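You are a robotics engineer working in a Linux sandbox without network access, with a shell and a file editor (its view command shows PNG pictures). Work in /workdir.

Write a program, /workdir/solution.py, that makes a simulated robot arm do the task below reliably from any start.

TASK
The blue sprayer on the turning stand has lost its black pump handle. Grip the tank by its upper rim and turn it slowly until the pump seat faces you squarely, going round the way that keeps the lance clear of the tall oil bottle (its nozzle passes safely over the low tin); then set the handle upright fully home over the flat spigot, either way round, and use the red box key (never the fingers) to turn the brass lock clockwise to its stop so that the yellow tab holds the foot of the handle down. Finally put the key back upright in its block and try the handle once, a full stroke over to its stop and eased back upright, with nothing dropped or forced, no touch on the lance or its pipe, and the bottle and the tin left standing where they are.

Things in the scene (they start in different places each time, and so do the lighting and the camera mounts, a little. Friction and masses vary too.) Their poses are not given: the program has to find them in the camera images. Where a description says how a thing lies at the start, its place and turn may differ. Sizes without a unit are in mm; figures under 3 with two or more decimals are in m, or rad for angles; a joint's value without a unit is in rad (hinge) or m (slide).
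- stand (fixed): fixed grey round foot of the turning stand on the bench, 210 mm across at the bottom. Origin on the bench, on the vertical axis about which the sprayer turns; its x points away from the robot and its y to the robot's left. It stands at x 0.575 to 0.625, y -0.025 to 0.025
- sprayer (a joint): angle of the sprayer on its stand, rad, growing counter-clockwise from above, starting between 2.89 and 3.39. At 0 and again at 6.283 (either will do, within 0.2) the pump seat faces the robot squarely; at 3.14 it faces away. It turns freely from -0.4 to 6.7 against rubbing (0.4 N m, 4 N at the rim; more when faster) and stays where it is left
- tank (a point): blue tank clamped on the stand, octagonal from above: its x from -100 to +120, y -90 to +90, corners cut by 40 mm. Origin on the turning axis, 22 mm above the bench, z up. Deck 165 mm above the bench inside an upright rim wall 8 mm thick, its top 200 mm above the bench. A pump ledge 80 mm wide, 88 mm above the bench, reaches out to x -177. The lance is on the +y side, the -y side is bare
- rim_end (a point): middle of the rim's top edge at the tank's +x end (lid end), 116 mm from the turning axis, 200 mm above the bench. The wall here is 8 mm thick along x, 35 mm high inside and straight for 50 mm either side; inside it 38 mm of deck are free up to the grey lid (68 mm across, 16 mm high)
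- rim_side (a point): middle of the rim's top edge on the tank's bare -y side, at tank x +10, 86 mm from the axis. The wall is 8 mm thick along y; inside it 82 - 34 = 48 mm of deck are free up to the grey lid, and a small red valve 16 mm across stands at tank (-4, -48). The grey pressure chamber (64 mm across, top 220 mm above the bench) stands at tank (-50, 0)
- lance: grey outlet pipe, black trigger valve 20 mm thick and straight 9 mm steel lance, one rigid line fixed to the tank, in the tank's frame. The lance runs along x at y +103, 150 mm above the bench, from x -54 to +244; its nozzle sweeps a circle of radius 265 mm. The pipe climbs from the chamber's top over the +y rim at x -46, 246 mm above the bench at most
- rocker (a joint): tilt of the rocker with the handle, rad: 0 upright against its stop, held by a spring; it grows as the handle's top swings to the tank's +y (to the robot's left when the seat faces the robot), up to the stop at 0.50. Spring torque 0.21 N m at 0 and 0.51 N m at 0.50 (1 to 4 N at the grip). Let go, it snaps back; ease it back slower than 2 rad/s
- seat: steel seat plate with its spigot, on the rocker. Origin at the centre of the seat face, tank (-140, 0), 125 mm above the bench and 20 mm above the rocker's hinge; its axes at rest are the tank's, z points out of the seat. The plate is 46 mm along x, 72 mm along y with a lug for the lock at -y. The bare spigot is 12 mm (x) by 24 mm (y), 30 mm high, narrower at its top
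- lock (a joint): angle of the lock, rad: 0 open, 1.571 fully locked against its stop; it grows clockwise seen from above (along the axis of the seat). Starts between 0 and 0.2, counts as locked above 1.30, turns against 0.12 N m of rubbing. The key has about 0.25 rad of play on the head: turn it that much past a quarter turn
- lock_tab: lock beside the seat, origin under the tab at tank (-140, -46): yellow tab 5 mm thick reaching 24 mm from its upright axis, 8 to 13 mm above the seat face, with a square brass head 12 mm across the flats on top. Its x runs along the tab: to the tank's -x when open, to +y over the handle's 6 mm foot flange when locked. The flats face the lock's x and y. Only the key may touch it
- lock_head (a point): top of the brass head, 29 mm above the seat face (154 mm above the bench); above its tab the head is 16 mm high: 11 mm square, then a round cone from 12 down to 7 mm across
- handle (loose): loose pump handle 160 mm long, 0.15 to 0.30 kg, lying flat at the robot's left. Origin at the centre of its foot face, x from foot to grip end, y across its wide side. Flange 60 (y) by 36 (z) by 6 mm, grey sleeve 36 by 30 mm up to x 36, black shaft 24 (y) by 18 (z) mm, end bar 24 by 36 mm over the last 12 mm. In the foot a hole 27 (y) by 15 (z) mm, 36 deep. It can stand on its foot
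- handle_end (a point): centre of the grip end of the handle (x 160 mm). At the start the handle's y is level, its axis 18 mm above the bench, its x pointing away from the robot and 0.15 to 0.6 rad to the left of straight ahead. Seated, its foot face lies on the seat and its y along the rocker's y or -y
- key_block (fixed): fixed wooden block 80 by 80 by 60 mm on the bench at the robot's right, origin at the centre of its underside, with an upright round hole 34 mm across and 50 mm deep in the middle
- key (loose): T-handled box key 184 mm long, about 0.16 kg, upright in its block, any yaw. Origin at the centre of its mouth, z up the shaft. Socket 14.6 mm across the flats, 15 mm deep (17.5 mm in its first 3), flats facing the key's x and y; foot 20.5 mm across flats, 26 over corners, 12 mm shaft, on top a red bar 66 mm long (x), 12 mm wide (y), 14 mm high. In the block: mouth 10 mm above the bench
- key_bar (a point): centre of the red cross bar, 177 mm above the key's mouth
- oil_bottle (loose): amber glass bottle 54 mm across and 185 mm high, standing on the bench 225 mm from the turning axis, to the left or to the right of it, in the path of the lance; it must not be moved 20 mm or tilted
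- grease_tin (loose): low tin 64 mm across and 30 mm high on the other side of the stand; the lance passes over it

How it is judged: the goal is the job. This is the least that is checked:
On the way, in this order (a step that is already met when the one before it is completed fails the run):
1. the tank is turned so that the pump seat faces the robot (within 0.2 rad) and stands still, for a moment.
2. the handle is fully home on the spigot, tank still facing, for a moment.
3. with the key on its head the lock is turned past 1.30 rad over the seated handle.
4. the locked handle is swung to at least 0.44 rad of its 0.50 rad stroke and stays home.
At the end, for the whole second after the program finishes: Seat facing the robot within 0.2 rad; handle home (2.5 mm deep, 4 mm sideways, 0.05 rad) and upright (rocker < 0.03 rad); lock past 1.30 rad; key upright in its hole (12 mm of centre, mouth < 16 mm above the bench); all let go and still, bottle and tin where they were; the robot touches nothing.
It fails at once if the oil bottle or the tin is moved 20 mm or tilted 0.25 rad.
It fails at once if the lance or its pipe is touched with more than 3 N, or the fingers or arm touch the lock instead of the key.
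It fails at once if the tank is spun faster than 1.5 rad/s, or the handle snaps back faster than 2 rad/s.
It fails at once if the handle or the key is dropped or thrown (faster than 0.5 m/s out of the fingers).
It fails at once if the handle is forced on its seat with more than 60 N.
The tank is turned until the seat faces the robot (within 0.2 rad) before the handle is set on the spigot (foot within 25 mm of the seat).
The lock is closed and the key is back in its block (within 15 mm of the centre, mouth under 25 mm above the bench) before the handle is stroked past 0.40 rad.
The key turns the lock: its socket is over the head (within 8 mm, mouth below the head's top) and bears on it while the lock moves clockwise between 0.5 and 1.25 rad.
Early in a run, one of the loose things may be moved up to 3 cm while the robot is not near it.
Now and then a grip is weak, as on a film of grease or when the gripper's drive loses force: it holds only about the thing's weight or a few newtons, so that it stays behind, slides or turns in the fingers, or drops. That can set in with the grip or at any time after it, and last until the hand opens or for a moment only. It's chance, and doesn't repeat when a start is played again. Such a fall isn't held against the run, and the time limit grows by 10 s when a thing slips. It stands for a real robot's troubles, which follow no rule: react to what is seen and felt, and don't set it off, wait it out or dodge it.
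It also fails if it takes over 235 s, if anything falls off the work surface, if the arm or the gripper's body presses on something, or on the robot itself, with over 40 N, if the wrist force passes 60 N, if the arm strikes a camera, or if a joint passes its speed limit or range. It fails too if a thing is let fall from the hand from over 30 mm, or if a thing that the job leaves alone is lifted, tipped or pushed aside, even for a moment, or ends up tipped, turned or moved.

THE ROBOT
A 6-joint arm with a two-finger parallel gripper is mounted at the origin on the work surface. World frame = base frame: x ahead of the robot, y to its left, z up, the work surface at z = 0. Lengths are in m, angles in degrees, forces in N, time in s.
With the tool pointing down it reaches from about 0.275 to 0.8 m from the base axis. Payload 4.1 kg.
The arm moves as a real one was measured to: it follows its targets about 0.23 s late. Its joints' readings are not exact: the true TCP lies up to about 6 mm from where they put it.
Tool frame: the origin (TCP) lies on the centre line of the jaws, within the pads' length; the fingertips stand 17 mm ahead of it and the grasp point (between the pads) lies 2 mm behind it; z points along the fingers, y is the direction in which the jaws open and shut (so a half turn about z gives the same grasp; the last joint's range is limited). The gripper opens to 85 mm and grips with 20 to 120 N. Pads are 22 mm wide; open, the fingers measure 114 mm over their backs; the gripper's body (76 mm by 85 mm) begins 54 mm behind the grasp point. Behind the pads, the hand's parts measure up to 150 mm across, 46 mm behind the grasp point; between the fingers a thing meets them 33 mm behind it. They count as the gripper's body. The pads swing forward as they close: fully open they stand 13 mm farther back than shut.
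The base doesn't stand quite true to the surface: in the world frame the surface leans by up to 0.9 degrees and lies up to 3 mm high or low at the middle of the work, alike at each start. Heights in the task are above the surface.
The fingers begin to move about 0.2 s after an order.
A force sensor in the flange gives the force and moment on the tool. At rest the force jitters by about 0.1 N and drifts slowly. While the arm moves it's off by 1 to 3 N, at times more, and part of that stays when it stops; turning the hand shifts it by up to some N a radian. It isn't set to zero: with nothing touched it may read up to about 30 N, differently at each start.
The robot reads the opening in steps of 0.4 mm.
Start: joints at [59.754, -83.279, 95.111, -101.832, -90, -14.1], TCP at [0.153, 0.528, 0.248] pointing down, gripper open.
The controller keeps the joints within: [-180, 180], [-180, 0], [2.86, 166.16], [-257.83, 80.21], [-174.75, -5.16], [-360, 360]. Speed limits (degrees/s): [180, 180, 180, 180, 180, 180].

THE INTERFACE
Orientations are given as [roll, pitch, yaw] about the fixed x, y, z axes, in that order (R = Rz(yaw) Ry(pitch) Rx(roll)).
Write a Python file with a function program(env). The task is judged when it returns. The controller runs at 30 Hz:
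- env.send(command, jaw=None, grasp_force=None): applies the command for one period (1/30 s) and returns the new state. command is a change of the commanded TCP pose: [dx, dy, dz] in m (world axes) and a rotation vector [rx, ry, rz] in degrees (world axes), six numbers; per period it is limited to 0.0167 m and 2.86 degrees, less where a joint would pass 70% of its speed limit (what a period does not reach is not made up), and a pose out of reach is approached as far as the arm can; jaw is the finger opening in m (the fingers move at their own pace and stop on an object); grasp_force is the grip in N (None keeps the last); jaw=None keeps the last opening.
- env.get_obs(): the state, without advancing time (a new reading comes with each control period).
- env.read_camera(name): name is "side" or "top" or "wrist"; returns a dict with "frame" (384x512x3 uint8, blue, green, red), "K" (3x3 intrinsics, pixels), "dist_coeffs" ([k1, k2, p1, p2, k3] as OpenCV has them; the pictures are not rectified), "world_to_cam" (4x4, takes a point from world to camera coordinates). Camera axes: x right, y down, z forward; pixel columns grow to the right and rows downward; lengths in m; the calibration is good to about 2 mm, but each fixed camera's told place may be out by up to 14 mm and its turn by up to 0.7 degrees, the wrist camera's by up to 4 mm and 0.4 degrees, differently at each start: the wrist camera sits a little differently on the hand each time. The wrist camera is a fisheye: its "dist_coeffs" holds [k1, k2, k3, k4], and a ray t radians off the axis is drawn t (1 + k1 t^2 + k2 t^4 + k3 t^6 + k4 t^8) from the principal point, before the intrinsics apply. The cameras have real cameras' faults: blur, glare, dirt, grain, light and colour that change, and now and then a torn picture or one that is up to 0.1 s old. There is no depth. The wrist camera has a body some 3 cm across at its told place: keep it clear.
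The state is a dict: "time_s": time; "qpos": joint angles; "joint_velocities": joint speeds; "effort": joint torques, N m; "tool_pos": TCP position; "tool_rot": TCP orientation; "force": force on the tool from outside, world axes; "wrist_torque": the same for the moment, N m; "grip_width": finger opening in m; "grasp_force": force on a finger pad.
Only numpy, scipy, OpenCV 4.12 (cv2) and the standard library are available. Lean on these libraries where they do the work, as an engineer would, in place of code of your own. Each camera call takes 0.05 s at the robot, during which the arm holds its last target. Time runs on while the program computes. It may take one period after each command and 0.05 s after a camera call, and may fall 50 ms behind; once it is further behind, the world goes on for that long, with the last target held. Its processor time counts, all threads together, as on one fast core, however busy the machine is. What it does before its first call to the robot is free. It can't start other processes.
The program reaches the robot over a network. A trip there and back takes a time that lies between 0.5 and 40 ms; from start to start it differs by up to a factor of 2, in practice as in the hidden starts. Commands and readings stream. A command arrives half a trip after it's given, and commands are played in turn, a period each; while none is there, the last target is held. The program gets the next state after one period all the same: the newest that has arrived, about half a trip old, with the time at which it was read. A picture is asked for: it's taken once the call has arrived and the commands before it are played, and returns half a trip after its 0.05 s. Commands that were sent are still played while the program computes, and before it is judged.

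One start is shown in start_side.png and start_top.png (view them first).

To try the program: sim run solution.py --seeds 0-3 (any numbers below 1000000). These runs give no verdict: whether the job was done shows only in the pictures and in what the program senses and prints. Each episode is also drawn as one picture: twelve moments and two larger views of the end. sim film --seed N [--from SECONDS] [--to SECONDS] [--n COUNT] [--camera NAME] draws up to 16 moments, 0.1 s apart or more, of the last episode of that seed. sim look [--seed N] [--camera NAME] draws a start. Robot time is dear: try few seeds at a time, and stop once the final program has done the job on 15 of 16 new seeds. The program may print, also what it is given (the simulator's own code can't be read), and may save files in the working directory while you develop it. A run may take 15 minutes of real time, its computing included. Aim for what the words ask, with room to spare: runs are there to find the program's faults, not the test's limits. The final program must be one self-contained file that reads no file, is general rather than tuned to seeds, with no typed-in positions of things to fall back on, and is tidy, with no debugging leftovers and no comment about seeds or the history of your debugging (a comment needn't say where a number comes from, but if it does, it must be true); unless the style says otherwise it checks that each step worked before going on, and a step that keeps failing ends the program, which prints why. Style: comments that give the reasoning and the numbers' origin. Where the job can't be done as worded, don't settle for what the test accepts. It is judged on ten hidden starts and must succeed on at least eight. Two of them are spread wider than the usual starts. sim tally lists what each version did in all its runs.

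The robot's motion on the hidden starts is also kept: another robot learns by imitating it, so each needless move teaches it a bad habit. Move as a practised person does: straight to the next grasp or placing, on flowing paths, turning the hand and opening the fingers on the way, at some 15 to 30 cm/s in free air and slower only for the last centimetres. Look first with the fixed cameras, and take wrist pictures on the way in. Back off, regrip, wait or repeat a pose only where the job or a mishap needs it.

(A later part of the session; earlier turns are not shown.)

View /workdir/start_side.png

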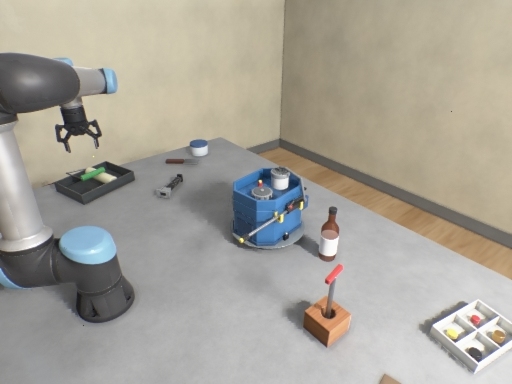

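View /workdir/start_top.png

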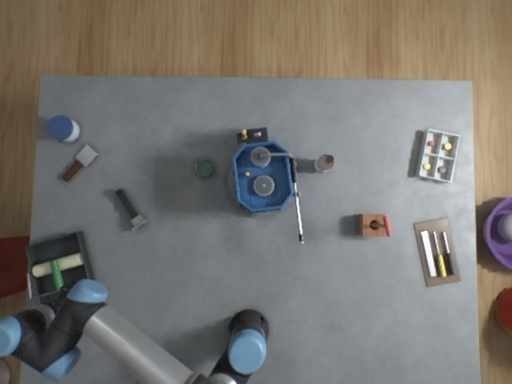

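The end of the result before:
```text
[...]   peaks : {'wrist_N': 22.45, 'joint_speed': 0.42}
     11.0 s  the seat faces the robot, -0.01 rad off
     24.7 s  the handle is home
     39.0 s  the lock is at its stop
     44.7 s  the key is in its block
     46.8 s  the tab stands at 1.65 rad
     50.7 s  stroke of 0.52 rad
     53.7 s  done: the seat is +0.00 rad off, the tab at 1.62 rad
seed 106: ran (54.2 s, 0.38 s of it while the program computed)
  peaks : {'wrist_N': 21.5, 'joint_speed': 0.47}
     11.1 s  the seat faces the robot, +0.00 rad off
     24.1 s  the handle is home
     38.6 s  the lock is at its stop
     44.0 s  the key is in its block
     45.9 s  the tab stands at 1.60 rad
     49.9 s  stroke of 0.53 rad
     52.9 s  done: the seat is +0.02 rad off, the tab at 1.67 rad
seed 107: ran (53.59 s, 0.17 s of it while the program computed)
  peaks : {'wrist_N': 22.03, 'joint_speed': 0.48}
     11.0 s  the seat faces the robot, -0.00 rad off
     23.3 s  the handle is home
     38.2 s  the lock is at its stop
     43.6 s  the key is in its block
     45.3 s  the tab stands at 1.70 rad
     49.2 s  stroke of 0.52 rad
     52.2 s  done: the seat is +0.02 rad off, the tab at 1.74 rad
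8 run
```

```bash
cd /workdir && sim run solution.py --seeds 108-115 > /tmp/f2.txt; grep -v "printed\|drawn" /tmp/f2.txt | sed 's/(forces.*limit)//'; cat > /tmp/ends.py <<'E'
import cv2,re,sys,numpy as np
for k,f in enumerate(sys.argv[1:]):
    P=re.findall(r'picture: (\S+)',open(f).read());ims=[]
    for p in P:
        im=cv2.imread(p);top=im[675+130:675+340,600+110:600+530];s=im[450:675,900:1200]
        t=np.hstack([cv2.resize(top,(600,300),interpolation=cv2.INTER_CUBIC),cv2.resize(s[70:210,80:260],(386,300),interpolation=cv2.INTER_CUBIC)])
        cv2.putText(t,p.split('_')[-1][:-4],(5,20),0,.7,(0,255,255),2);ims.append(t)
    cv2.imwrite(f'/tmp/ends{k}.png',np.vstack([np.hstack(ims[i:i+2]) for i in range(0,len(ims),2)]))
E
python3 /tmp/ends.py /tmp/f1.txt /tmp/f2.txt
```

View /tmp/ends0.png

View /tmp/ends1.png

```text
seed 108: ran (56.04 s, 0.12 s of it while the program computed)
  peaks : {'wrist_N': 21.86, 'joint_speed': 0.47}
     10.7 s  the seat faces the robot, -0.02 rad off
     23.6 s  the handle is home
     38.5 s  the lock is at its stop
     44.9 s  the key is in its block
     47.8 s  the tab stands at 1.60 rad
     51.7 s  stroke of 0.52 rad
     54.7 s  done: the seat is -0.02 rad off, the tab at 1.57 rad
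seed 109: ran (53.93 s, 0.25 s of it while the program computed)
  peaks : {'wrist_N': 15.16, 'joint_speed': 0.49}
     11.1 s  the seat faces the robot, +0.01 rad off
     24.0 s  the handle is home
     37.4 s  the lock is at its stop
     43.2 s  the key is in its block
     45.5 s  the tab stands at 1.61 rad
     49.5 s  stroke of 0.54 rad
     52.6 s  done: the seat is -0.00 rad off, the tab at 1.55 rad
seed 110: ran (54.98 s, 0.19 s of it while the program computed)
  peaks : {'wrist_N': 16.76, 'joint_speed': 0.46}
     10.7 s  the seat faces the robot, -0.00 rad off
     23.3 s  the handle is home
     37.6 s  the lock is at its stop
     43.9 s  the key is in its block
     46.6 s  the tab stands at 1.59 rad
     50.6 s  stroke of 0.53 rad
     53.6 s  done: the seat is -0.01 rad off, the tab at 1.56 rad
seed 111: ran (60.49 s, 0.22 s of it while the program computed)
  peaks : {'wrist_N': 22.56, 'joint_speed': 0.48}
     11.6 s  the seat faces the robot, +0.00 rad off
    fitting the handle: it slipped out of the fingers; trying again
     30.1 s  the handle is home
     43.9 s  the lock is at its stop
     49.8 s  the key is in its block
     52.2 s  the tab stands at 1.59 rad
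     56.1 s  stroke of 0.52 rad
     59.1 s  done: the seat is +0.00 rad off, the tab at 1.60 rad
seed 112: ran (61.12 s, 0.45 s of it while the program computed)
  peaks : {'wrist_N': 23.01, 'joint_speed': 0.44}
     11.0 s  the seat faces the robot, -0.00 rad off
     28.7 s  the handle is home
     43.5 s  the lock is at its stop
     49.9 s  the key is in its block
     52.8 s  the tab stands at 1.59 rad
     56.7 s  stroke of 0.52 rad
     59.8 s  done: the seat is -0.00 rad off, the tab at 1.63 rad
seed 113: ran (54.6 s, 0.38 s of it while the program computed)
  peaks : {'wrist_N': 22.47, 'joint_speed': 0.42}
     11.0 s  the seat faces the robot, -0.00 rad off
     23.7 s  the handle is home
     38.2 s  the lock is at its stop
     44.1 s  the key is in its block
     46.4 s  the tab stands at 1.57 rad
     50.2 s  stroke of 0.52 rad
     53.2 s  done: the seat is -0.00 rad off, the tab at 1.61 rad
seed 114: ran (61.68 s, 0.54 s of it while the program computed)
  peaks : {'wrist_N': 11.7, 'joint_speed': 0.46}
     11.5 s  the seat faces the robot, -0.00 rad off
    fitting the handle: it slipped out of the fingers; trying again
     30.3 s  the handle is home
     44.8 s  the lock is at its stop
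     50.8 s  the key is in its block
     53.1 s  the tab stands at 1.62 rad
     57.3 s  stroke of 0.55 rad
     60.3 s  done: the seat is -0.01 rad off, the tab at 1.65 rad
seed 115: ran (54.63 s, 0.18 s of it while the program computed)
  peaks : {'wrist_N': 20.8, 'joint_speed': 0.46}
     11.1 s  the seat faces the robot, -0.01 rad off
     24.3 s  the handle is home
     38.1 s  the lock is at its stop
     44.0 s  the key is in its block
     46.3 s  the tab stands at 1.66 rad
     50.3 s  stroke of 0.53 rad
     53.3 s  done: the seat is -0.00 rad off, the tab at 1.61 rad
8 run
```

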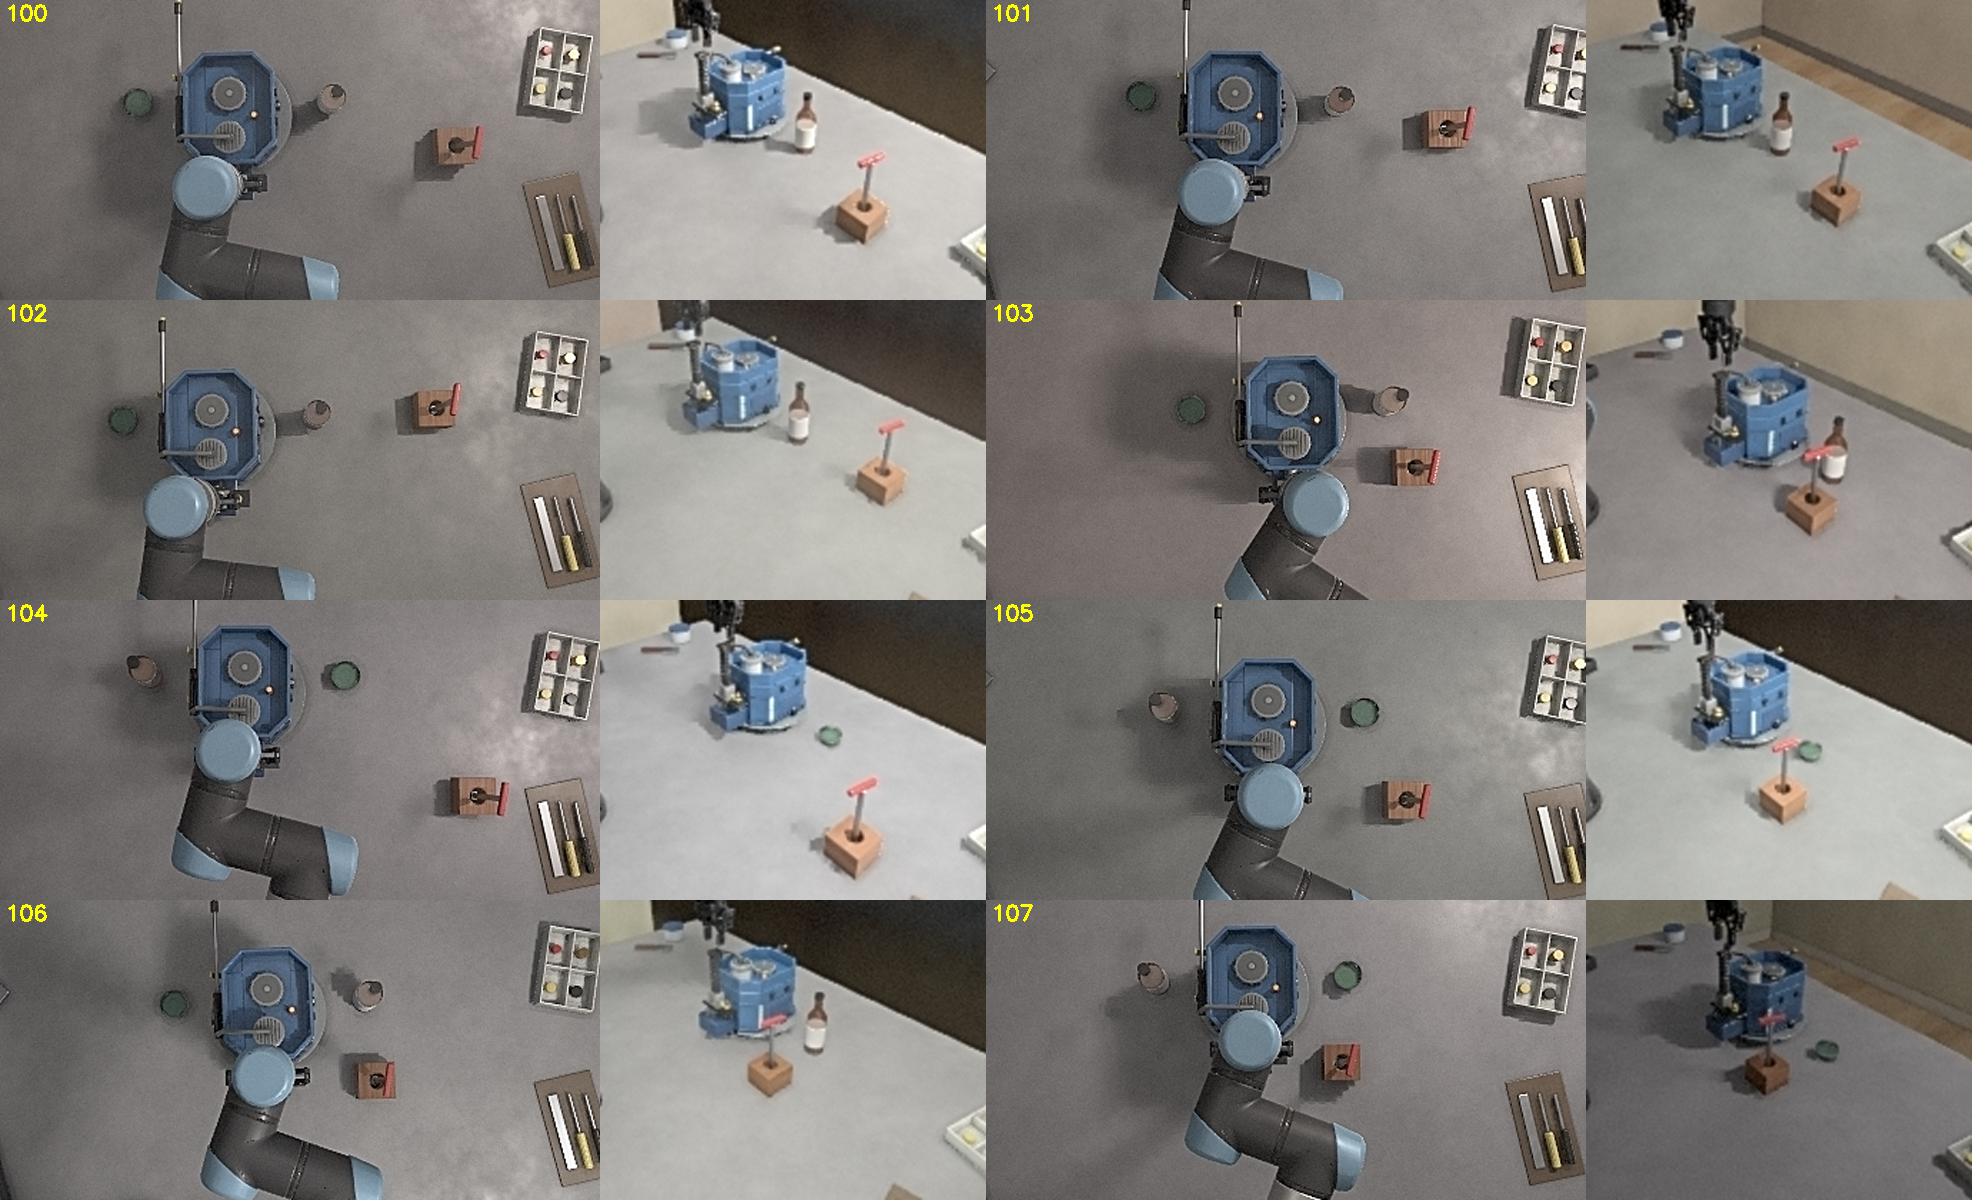

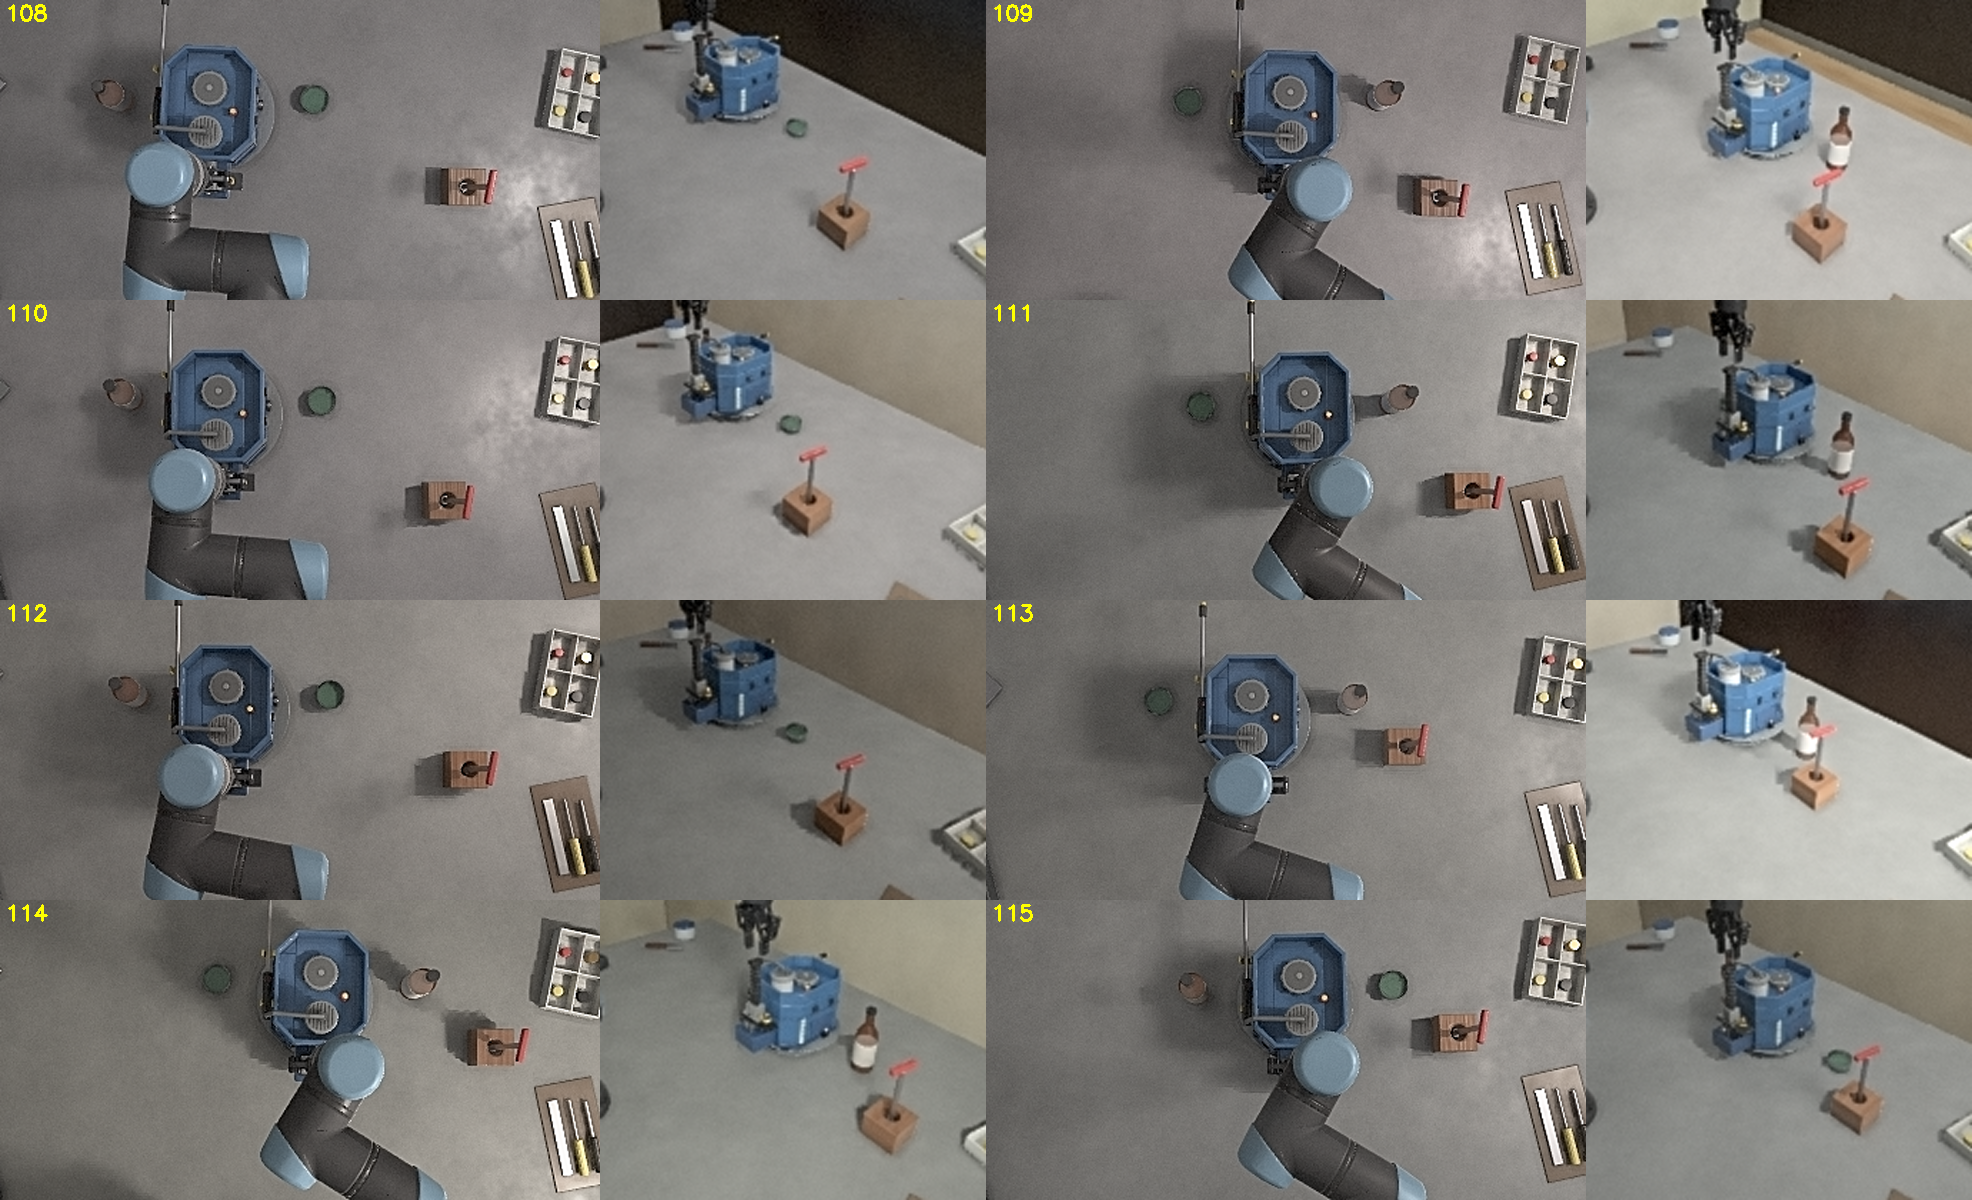

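```bash
cd /workdir && sim film --seed 114 --from 55.5 --to 59.5 --n 8 --camera wrist; sim film --seed 113 --from 48.5 --to 52.4 --n 8 --camera wrist; sim film --seed 112 --from 19 --to 29 --n 8 --camera side;  sim film --seed 100 --from 14 --to 28.4 --n 16 --camera side; sim tally | tail -15
```

```text
picture: /workdir/pics/part_2_114.png
picture: /workdir/pics/part_3_113.png
picture: /workdir/pics/part_4_112.png
picture: /workdir/pics/part_5_100.png
versions 1-18: 54 runs
version 19, dev_c.py: 1 runs, on seeds 22; peak wrist force 20 N, highest fall 155 mm, largest shift of a thing to be left alone 0 mm
version 20, dev_d.py: 1 runs, on seeds 23; peak wrist force 24 N, highest fall 22 mm, largest shift of a thing to be left alone 0 mm
version 21, dev_a.py: 1 runs, on seeds 24; peak wrist force 62 N, highest fall 22 mm, largest shift of a thing to be left alone 0 mm
version 22, dev_b.py: 1 runs, on seeds 25; peak wrist force 21 N, highest fall 9 mm, largest shift of a thing to be left alone 0 mm
version 23, dev_d.py: 1 runs, on seeds 27; peak wrist force 25 N, highest fall 0 mm, largest shift of a thing to be left alone 0 mm
version 24, dev_c.py: 1 runs, on seeds 26; peak wrist force 22 N, highest fall 172 mm, largest shift of a thing to be left alone 0 mm
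version 25, dev_d.py: 1 runs, on seeds 31; peak wrist force 27 N, highest fall 49 mm, largest shift of a thing to be left alone 0 mm
version 26, dev_a.py: 1 runs, on seeds 28; peak wrist force 24 N, highest fall 0 mm, largest shift of a thing to be left alone 0 mm
version 27, dev_b.py: 1 runs, on seeds 29; peak wrist force 23 N, highest fall 0 mm, largest shift of a thing to be left alone 0 mm
version 28, dev_c.py: 1 runs, on seeds 30; peak wrist force 48 N, highest fall 79 mm, largest shift of a thing to be left alone 0 mm
version 29, dev.py: 8 runs, on seeds 32-39; peak wrist force 23 N, highest fall 0 mm, largest shift of a thing to be left alone 0 mm
version 30, solution.py as it stands: 16 runs, on seeds 100-115; peak wrist force 33 N, highest fall 0 mm, largest shift of a thing to be left alone 0 mm
```

View /workdir/pics/part_2_114.png

View /workdir/pics/part_3_113.png

View /workdir/pics/part_4_112.png

View /workdir/pics/part_5_100.png

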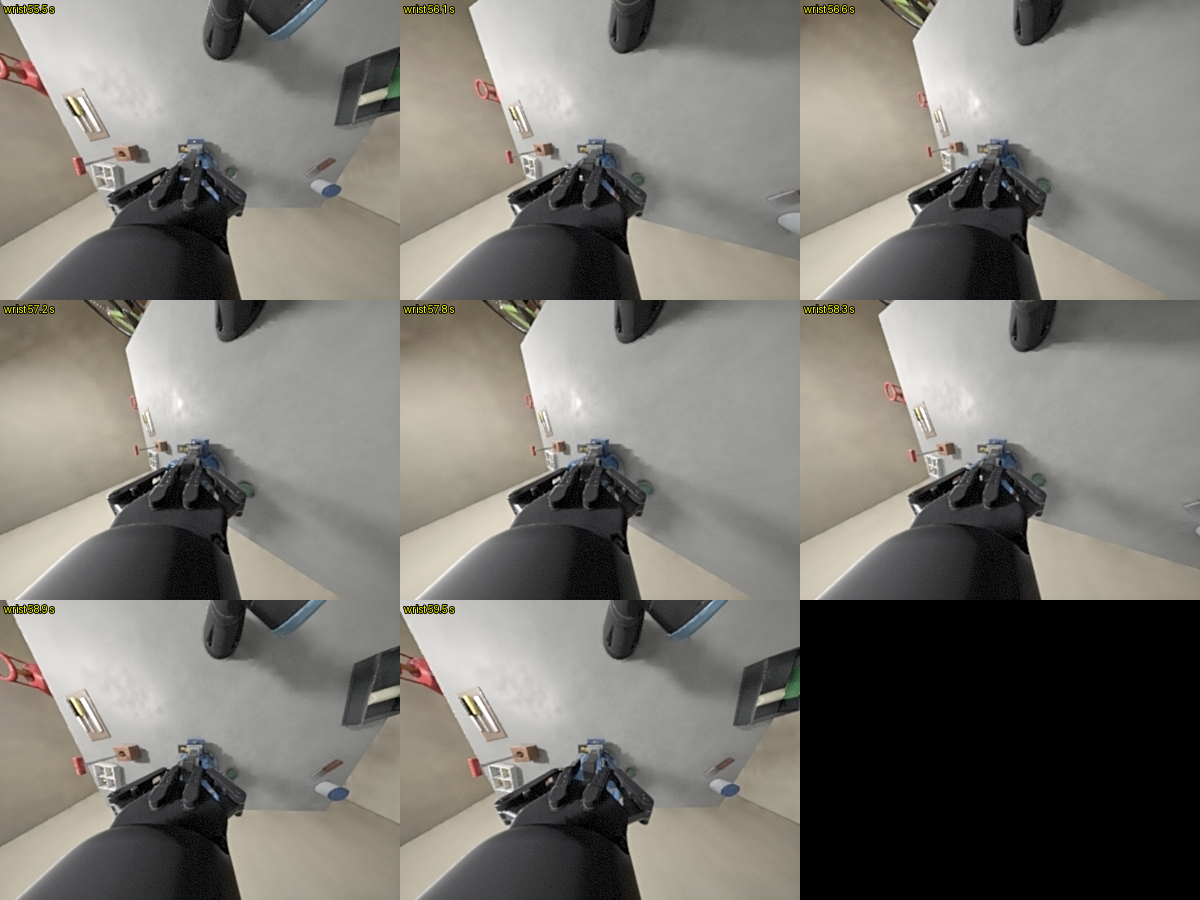

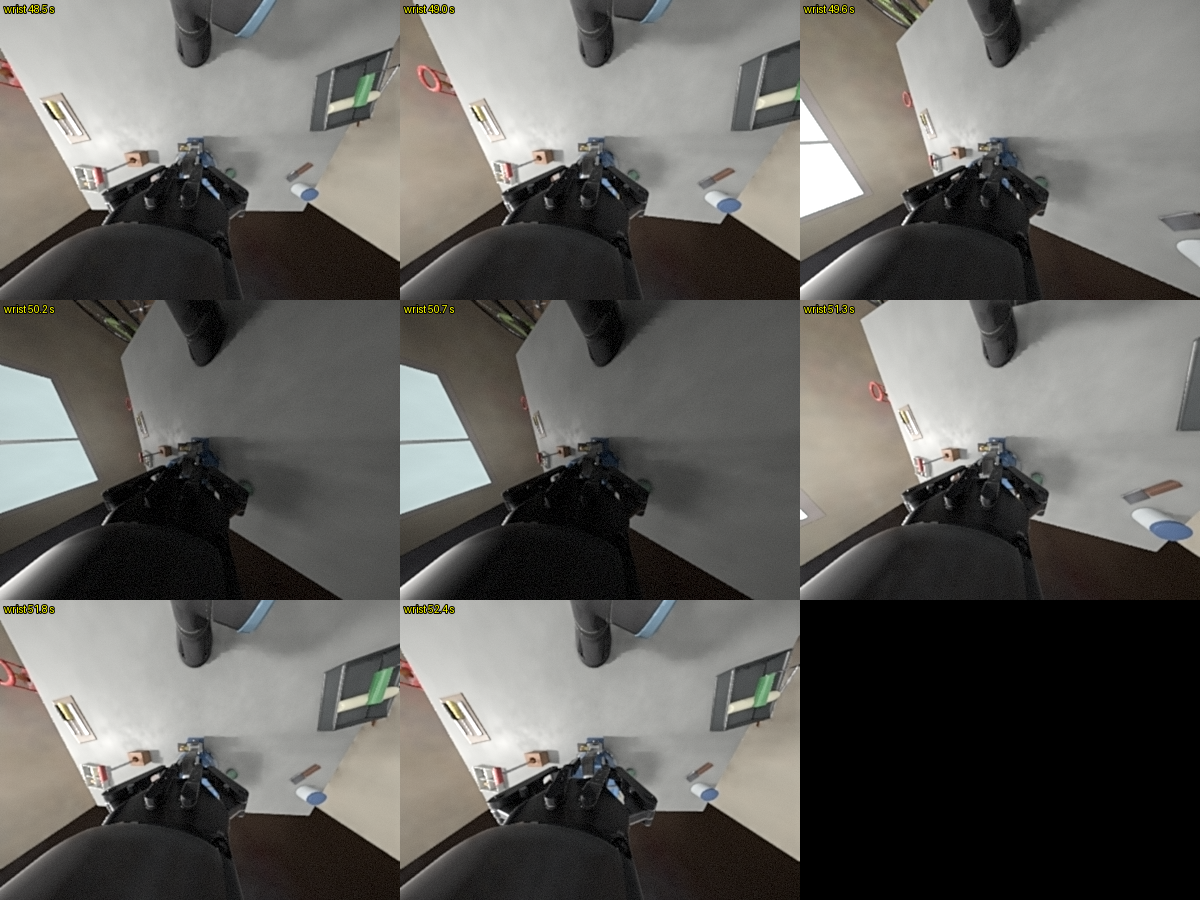

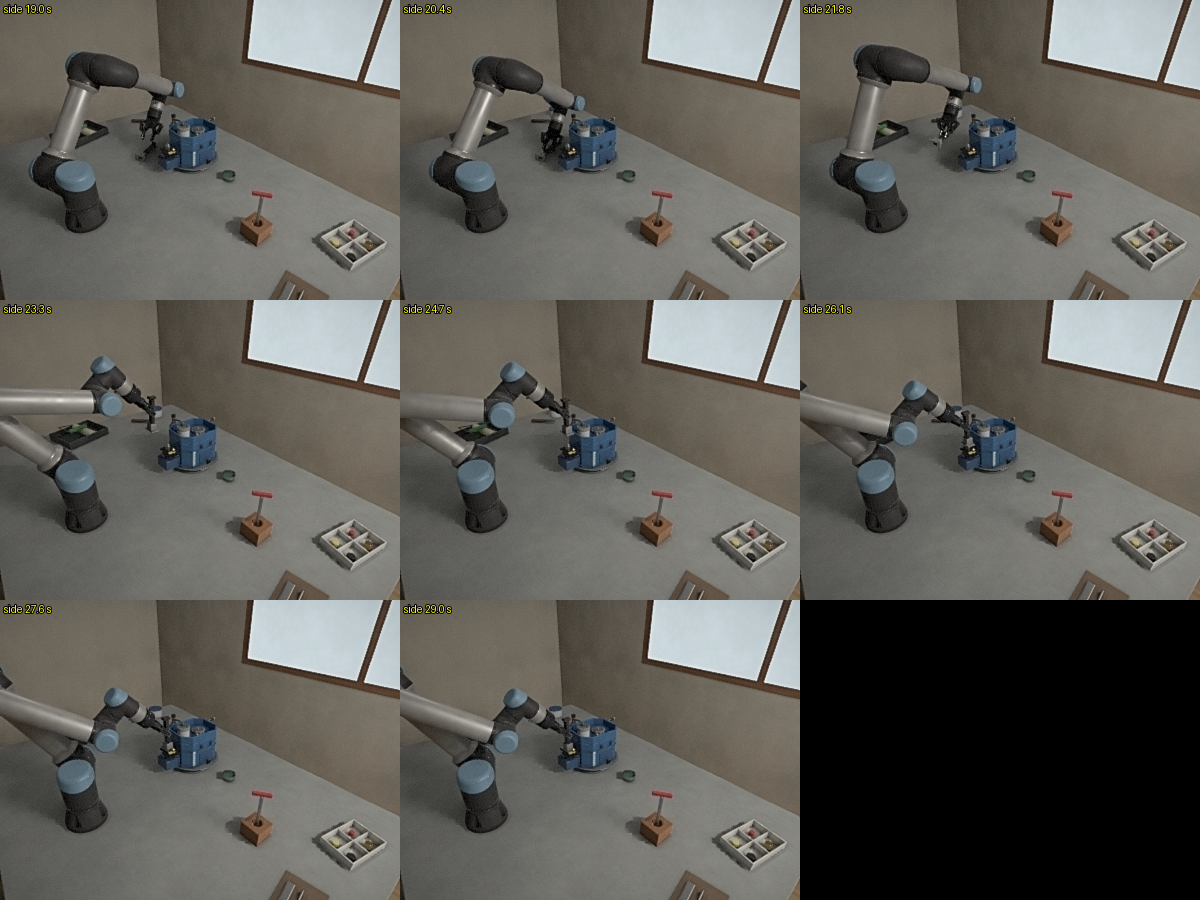

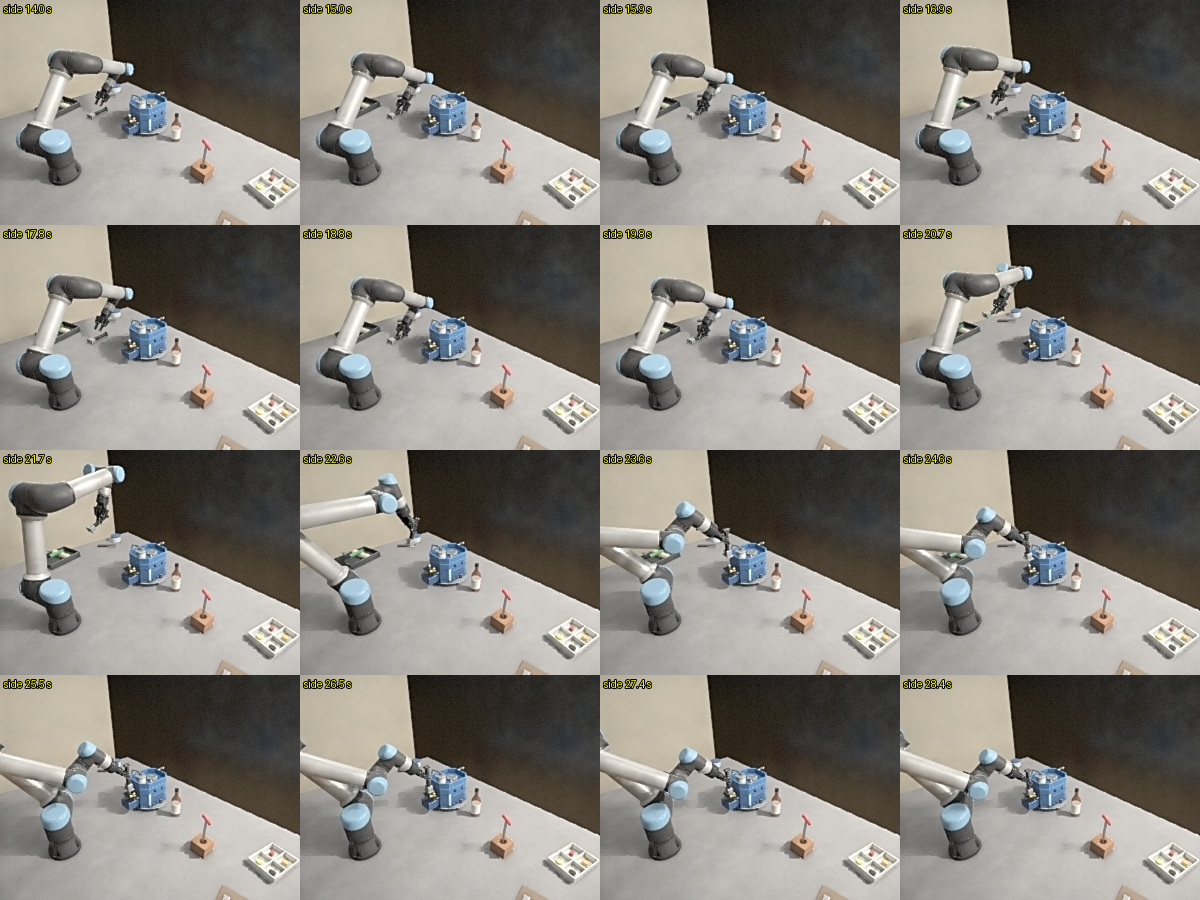

